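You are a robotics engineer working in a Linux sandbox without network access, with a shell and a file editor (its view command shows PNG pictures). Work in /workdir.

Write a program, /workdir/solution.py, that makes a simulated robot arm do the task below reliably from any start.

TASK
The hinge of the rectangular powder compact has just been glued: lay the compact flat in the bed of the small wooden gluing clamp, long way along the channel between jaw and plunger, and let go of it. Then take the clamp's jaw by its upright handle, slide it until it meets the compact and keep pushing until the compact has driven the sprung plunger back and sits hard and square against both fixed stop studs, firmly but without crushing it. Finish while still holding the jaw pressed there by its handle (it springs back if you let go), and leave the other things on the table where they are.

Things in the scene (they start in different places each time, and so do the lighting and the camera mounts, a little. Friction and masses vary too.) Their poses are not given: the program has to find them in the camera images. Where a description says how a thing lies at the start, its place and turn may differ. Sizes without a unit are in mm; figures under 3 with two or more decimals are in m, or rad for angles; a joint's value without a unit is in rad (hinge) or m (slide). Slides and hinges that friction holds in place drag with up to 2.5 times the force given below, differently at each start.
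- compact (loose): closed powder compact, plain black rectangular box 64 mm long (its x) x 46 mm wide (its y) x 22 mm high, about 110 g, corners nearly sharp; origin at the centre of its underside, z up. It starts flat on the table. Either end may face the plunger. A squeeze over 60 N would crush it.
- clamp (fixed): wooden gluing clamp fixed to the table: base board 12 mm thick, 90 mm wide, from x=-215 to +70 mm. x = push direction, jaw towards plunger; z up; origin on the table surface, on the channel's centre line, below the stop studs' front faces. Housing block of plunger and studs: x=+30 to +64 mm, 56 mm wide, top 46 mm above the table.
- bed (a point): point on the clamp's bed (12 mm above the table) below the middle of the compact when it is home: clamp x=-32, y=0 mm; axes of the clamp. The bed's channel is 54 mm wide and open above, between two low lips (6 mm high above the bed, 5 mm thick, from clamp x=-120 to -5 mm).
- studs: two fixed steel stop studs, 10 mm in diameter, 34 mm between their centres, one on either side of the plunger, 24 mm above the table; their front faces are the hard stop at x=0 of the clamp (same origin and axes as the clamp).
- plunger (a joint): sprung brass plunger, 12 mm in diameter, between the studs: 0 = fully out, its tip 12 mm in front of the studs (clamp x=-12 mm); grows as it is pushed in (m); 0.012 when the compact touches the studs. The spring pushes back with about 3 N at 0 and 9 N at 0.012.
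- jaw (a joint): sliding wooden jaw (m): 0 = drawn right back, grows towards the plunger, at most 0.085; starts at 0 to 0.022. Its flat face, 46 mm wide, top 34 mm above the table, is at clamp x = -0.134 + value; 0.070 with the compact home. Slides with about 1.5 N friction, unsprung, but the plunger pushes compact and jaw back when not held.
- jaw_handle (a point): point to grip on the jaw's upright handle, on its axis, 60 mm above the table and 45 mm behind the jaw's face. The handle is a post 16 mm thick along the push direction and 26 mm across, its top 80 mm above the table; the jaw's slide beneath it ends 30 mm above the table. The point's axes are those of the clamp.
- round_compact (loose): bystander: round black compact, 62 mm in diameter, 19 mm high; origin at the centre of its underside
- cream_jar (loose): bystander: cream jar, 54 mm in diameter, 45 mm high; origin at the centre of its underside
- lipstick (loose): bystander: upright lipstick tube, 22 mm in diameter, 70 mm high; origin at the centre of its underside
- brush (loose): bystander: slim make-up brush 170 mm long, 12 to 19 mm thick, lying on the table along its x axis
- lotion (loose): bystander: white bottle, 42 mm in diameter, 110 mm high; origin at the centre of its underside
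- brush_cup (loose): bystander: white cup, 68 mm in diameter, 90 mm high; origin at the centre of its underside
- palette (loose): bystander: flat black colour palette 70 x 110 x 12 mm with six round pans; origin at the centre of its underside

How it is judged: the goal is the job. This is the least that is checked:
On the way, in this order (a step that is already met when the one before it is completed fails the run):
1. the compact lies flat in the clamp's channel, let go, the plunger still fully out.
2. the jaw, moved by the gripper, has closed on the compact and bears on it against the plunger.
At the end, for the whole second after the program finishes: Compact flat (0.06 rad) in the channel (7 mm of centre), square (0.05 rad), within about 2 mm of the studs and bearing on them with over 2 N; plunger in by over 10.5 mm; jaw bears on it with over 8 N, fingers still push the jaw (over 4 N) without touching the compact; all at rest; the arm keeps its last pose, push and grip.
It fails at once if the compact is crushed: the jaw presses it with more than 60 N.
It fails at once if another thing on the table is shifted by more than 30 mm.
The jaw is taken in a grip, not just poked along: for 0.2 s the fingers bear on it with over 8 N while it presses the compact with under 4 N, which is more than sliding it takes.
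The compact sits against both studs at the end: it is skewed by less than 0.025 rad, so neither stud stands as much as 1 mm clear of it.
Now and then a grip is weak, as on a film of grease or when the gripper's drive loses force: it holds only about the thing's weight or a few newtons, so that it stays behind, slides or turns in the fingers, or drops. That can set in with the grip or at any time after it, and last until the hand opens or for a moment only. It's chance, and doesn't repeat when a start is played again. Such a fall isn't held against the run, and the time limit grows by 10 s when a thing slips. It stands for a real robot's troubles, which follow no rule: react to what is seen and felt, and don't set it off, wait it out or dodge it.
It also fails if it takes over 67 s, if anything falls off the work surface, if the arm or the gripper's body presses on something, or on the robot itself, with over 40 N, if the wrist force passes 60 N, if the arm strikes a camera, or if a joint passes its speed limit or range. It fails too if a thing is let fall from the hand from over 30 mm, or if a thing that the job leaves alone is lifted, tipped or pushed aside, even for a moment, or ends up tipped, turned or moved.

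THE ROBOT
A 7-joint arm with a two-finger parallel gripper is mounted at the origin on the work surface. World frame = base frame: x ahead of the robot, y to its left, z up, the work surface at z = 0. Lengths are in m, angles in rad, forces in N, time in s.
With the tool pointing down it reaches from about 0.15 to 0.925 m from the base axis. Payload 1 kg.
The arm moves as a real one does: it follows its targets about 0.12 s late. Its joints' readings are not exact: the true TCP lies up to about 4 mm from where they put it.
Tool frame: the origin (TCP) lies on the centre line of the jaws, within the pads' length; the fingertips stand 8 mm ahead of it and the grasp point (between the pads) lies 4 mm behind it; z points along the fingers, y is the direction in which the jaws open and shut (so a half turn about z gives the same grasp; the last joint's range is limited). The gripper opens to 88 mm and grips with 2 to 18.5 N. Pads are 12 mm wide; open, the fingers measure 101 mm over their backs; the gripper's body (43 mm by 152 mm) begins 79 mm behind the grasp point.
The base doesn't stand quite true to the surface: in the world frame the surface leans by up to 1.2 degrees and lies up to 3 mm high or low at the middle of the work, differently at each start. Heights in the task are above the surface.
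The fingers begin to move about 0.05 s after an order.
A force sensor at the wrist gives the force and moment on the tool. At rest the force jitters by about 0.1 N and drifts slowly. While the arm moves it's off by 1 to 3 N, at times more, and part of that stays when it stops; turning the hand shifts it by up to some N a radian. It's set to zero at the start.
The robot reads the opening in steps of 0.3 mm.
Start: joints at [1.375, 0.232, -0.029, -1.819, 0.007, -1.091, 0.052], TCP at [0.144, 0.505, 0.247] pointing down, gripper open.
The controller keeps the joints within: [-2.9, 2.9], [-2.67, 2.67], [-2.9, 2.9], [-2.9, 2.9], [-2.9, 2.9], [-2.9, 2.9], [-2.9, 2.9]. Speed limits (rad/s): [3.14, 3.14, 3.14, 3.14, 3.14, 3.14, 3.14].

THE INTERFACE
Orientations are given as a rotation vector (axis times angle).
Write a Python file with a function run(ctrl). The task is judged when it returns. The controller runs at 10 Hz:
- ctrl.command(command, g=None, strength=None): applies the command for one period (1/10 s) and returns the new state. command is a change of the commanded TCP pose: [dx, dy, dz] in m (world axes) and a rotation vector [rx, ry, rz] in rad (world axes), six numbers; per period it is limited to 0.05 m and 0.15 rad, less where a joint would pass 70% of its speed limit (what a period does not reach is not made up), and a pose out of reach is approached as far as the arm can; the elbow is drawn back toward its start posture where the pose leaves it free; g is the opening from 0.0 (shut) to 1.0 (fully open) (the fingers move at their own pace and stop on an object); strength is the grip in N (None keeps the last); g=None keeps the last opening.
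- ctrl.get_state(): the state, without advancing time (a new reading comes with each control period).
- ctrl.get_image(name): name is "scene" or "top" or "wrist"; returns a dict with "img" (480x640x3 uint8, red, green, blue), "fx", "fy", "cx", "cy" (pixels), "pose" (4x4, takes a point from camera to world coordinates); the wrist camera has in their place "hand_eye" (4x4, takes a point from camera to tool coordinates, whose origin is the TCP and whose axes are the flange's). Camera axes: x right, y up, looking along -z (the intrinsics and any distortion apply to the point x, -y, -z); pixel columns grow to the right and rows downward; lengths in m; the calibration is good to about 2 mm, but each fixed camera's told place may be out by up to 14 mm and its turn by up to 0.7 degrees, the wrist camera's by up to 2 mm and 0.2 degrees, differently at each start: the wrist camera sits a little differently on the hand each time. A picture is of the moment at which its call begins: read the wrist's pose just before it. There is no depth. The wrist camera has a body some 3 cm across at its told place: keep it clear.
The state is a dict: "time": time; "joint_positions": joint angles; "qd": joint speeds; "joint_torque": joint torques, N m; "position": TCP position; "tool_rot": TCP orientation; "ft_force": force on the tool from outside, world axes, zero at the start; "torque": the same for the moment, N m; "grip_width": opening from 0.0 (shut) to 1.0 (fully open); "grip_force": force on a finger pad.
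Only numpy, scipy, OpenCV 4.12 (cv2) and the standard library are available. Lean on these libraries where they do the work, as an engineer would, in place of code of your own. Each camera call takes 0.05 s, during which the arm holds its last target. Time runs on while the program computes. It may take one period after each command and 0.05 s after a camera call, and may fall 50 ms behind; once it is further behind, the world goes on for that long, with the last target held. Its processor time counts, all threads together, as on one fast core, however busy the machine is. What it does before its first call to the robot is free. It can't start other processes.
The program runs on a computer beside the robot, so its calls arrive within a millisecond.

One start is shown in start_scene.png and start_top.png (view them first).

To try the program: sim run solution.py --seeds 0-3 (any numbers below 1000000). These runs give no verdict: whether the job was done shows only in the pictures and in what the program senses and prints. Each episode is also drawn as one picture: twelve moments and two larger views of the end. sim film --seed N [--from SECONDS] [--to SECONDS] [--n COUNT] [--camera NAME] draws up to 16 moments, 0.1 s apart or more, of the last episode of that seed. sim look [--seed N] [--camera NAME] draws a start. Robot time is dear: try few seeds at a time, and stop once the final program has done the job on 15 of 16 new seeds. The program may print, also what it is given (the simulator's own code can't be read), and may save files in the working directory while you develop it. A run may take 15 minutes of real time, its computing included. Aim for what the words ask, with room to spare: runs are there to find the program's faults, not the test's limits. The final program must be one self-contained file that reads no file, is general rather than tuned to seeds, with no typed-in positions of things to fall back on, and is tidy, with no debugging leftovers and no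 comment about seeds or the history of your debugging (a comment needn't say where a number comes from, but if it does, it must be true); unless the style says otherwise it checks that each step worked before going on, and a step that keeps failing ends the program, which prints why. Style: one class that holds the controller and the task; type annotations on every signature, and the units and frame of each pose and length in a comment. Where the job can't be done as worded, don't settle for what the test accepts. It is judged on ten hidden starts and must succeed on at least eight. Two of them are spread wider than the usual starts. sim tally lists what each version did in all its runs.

View /workdir/start_scene.png

View /workdir/start_top.png

```bash
cd /workdir; ls -la; sim --help; sim run --help; sim look --help; sim film --help; nproc; python3 -V
```

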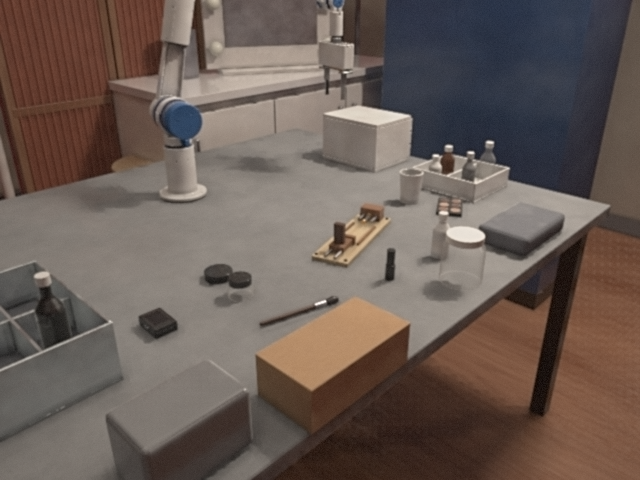

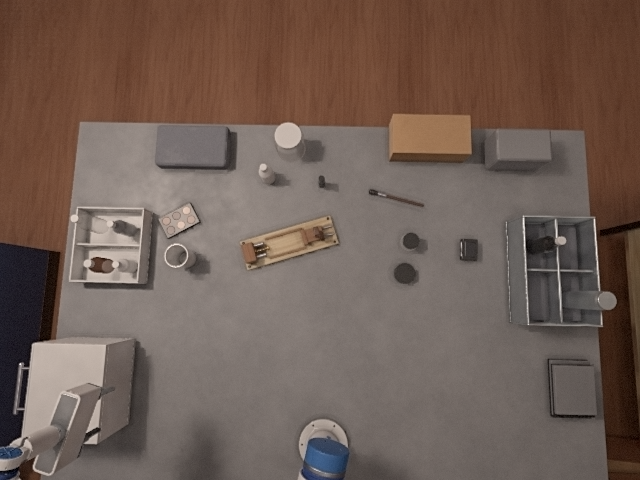

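```text
total 764
drwxr-xr-x  3 agent agent   4096 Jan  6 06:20 .
drwxr-xr-x 23 root  root    4096 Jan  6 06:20 ..
drwxr-xr-x  2 agent agent   4096 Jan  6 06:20 pics
-rw-r--r--  1 agent agent 390457 Jan  1  1970 start_scene.png
-rw-r--r--  1 agent agent 374799 Jan  1  1970 start_top.png
usage: sim [-h] {run,look,film,tally} ...

positional arguments:
  {run,look,film,tally}

options:
  -h, --help            show this help message and exit
usage: sim run [-h] [--seeds SEEDS] [--film] program

positional arguments:
  program

options:
  -h, --help     show this help message and exit
  --seeds SEEDS
  --film
usage: sim look [-h] [--seed SEED] [--camera CAMERA]

options:
  -h, --help       show this help message and exit
  --seed SEED
  --camera CAMERA
usage: sim film [-h] [--seed SEED] [--from START] [--to STOP] [--n N]
                [--camera CAMERA]

options:
  -h, --help       show this help message and exit
  --seed SEED
  --from START
  --to STOP
  --n N
  --camera CAMERA
4
Python 3.13.15
```

```bash
cd /workdir; for s in 1 2 3 4 5 6 7 8; do sim look --seed $s --camera top; done; sim look --seed 1 --camera wrist; ls pics
```

```text
picture: /workdir/pics/look_1.png
picture: /workdir/pics/look_2.png
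picture: /workdir/pics/look_3.png
picture: /workdir/pics/look_4.png
picture: /workdir/pics/look_5.png
picture: /workdir/pics/look_6.png
picture: /workdir/pics/look_7.png
picture: /workdir/pics/look_8.png
picture: /workdir/pics/look_9.png
look_1.png
look_2.png
look_3.png
look_4.png
look_5.png
look_6.png
look_7.png
look_8.png
look_9.png
```

```bash
cd /workdir; python3 -c "
import cv2,numpy as np
im=[cv2.imread(f'pics/look_{i}.png') for i in range(1,10)]
print([i.shape for i in im])
cv2.imwrite('m.png',np.vstack([np.hstack(im[i:i+3]) for i in (0,3,6)]))"
```

View /workdir/m.png

```text
[(480, 640, 3), (480, 640, 3), (480, 640, 3), (480, 640, 3), (480, 640, 3), (480, 640, 3), (480, 640, 3), (480, 640, 3), (480, 640, 3)]
```

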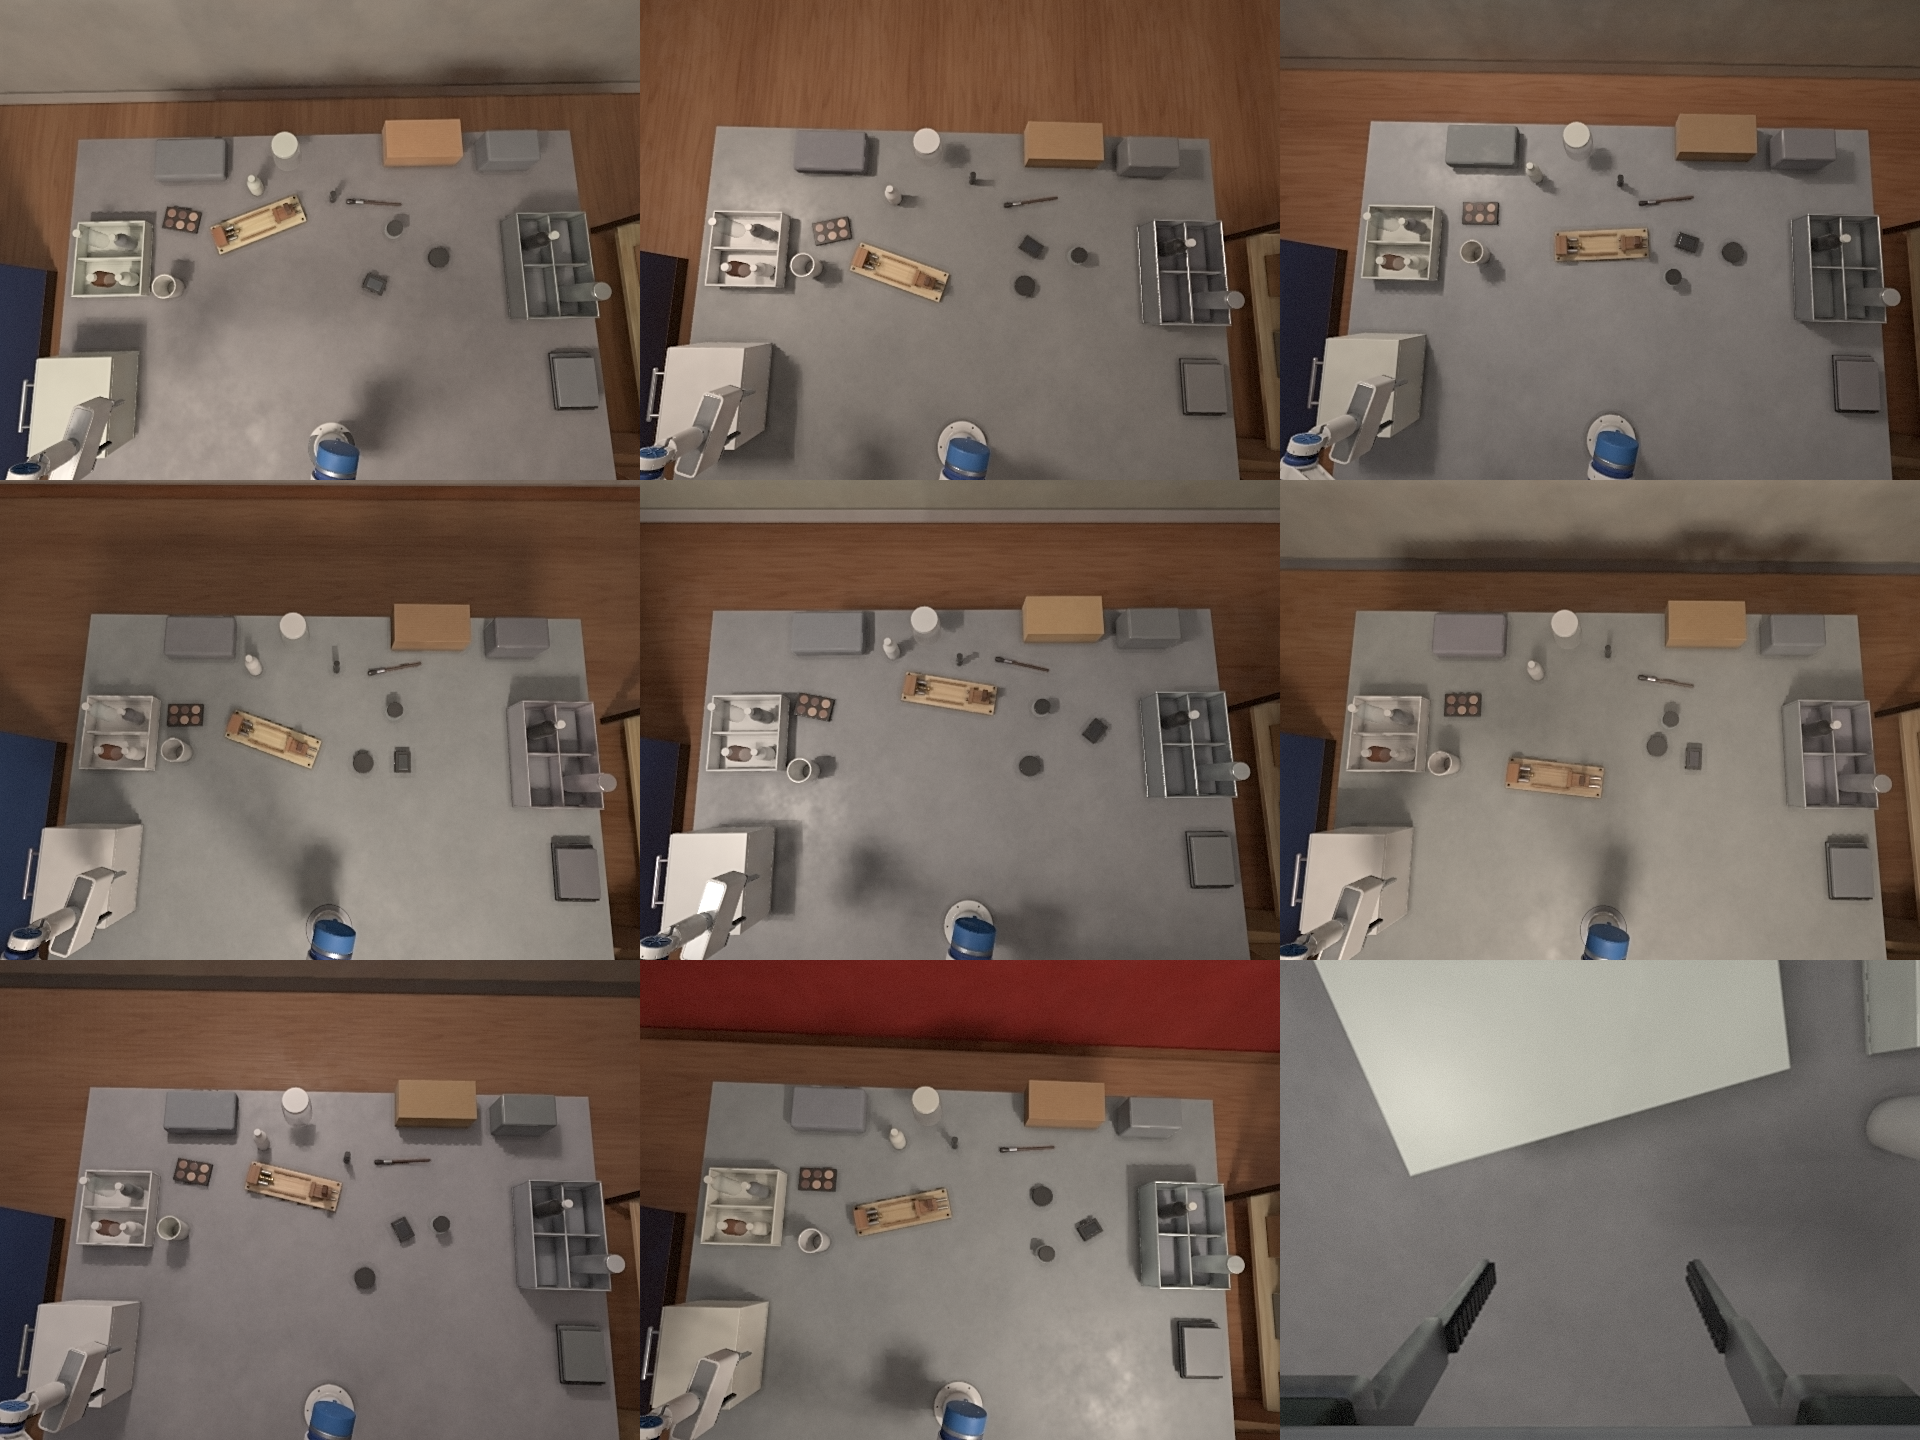

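```bash
cd /workdir; mkdir -p d; cat > probe0.py <<'E'
import numpy as np, pickle, time
def run(ctrl):
    np.set_printoptions(precision=4,suppress=True)
    s=ctrl.get_state(); print(s)
    out={'state':s}
    for n in ('top','scene','wrist'):
        im=ctrl.get_image(n); out[n]=im
        print(n,{k:v for k,v in im.items() if k!='img'})
    pickle.dump(out,open('d/start_%d.pkl'%int(time.time()*1000),'wb'))
E
sim run probe0.py --seeds 0-1; ls d pics
```

```text
seed 0: ran (1.45 s)
  peaks (forces smoothed over 0.04 s; joint_speed as a share of its limit): {'wrist_N': 0.01, 'joint_speed': 0.0}
  printed:
    {'time': 0.0, 'joint_positions': array([ 1.3755,  0.2322, -0.0286, -1.8194,  0.0076, -1.0907,  0.0521]), 'qd': array([-0.0011, -0.0005, -0.0012, -0.0004,  0.0007,  0.0034,  0.0001]), 'joint_torque': array([ -0.0395, -11.08  ,  -0.3918,   6.5607,  -0.2262,   0.0099,
             0.0276]), 'position': array([0.1444, 0.5048, 0.2461]), 'tool_rot': array([ 2.5083,  1.8911, -0.0009]), 'ft_force': array([0., 0., 0.]), 'torque': array([-0.0033, -0.0021, -0.005 ]), 'grip_force': 0.0, 'grip_width': 1.0014185201997277}
    top {'fx': 398.3712072880706, 'fy': 398.3712072880706, 'cx': 324.3441045629612, 'cy': 240.26750579657153, 'pose': array([[-0.013 ,  0.9875, -0.1571,  0.411 ],
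           [-0.9999, -0.0144, -0.0077, -0.0085],
           [-0.0099,  0.1569,  0.9876,  1.1983],
           [ 0.    ,  0.    ,  0.    ,  1.    ]])}
    scene {'fx': 555.8506759557351, 'fy': 555.8506759557351, 'cx': 320.20820920607474, 'cy': 234.26978325663228, 'pose': array([[ 0.736 , -0.2922,  0.6107,  1.3661],
           [ 0.6769,  0.3042, -0.6703, -0.852 ],
           [ 0.0101,  0.9067,  0.4217,  0.6225],
           [ 0.    ,  0.    ,  0.    ,  1.    ]])}
    wrist {'fx': 350.97005394299214, 'fy': 350.97005394299214, 'cx': 322.940849028702, 'cy': 239.79933709905913, 'hand_eye': array([[-0.0006,  0.956 ,  0.2935,  0.0776],
           [ 1.    ,  0.0005,  0.0003,  0.0042],
           [ 0.0001,  0.2935, -0.956 , -0.1396],
           [ 0.    ,  0.    ,  0.    ,  1.    ]])}
seed 1: ran (1.45 s)
  peaks (forces smoothed over 0.04 s; joint_speed as a share of its limit): {'wrist_N': 0.01, 'joint_speed': 0.0}
  printed:
    {'time': 0.0, 'joint_positions': array([ 1.3755,  0.2315, -0.0286, -1.8203,  0.0076, -1.091 ,  0.0521]), 'qd': array([-0.0011, -0.0005,  0.0015, -0.0001,  0.0012,  0.0027,  0.0003]), 'joint_torque': array([ -0.2109, -13.0459,  -0.4406,   5.8756,  -0.2134,   0.0373,
             0.0272]), 'position': array([0.1443, 0.5043, 0.2461]), 'tool_rot': array([ 2.508 ,  1.8909, -0.0016]), 'ft_force': array([0., 0., 0.]), 'torque': array([ 0.0049, -0.0112,  0.0033]), 'grip_force': 0.0, 'grip_width': 1.0014185201997277}
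    top {'fx': 398.3712072880706, 'fy': 398.3712072880706, 'cx': 324.3441045629612, 'cy': 240.26750579657153, 'pose': array([[-0.0198,  0.9884, -0.1503,  0.4033],
           [-0.9998, -0.0207, -0.0048,  0.0198],
           [-0.0079,  0.1502,  0.9886,  1.2134],
           [ 0.    ,  0.    ,  0.    ,  1.    ]])}
    scene {'fx': 555.8506759557351, 'fy': 555.8506759557351, 'cx': 320.20820920607474, 'cy': 234.26978325663228, 'pose': array([[ 0.7409, -0.2655,  0.617 ,  1.3817],
           [ 0.6717,  0.295 , -0.6796, -0.8635],
           [-0.0016,  0.9179,  0.3969,  0.5712],
           [ 0.    ,  0.    ,  0.    ,  1.    ]])}
    wrist {'fx': 350.97005394299214, 'fy': 350.97005394299214, 'cx': 322.940849028702, 'cy': 239.79933709905913, 'hand_eye': array([[-0.0006,  0.956 ,  0.2935,  0.0776],
           [ 1.    ,  0.0005,  0.0003,  0.0042],
           [ 0.0001,  0.2935, -0.956 , -0.1396],
           [ 0.    ,  0.    ,  0.    ,  1.    ]])}
2 run
d:
start_1799216497296.pkl
start_1799216498219.pkl

pics:
look_1.png
look_2.png
look_3.png
look_4.png
look_5.png
look_6.png
look_7.png
look_8.png
look_9.png
```

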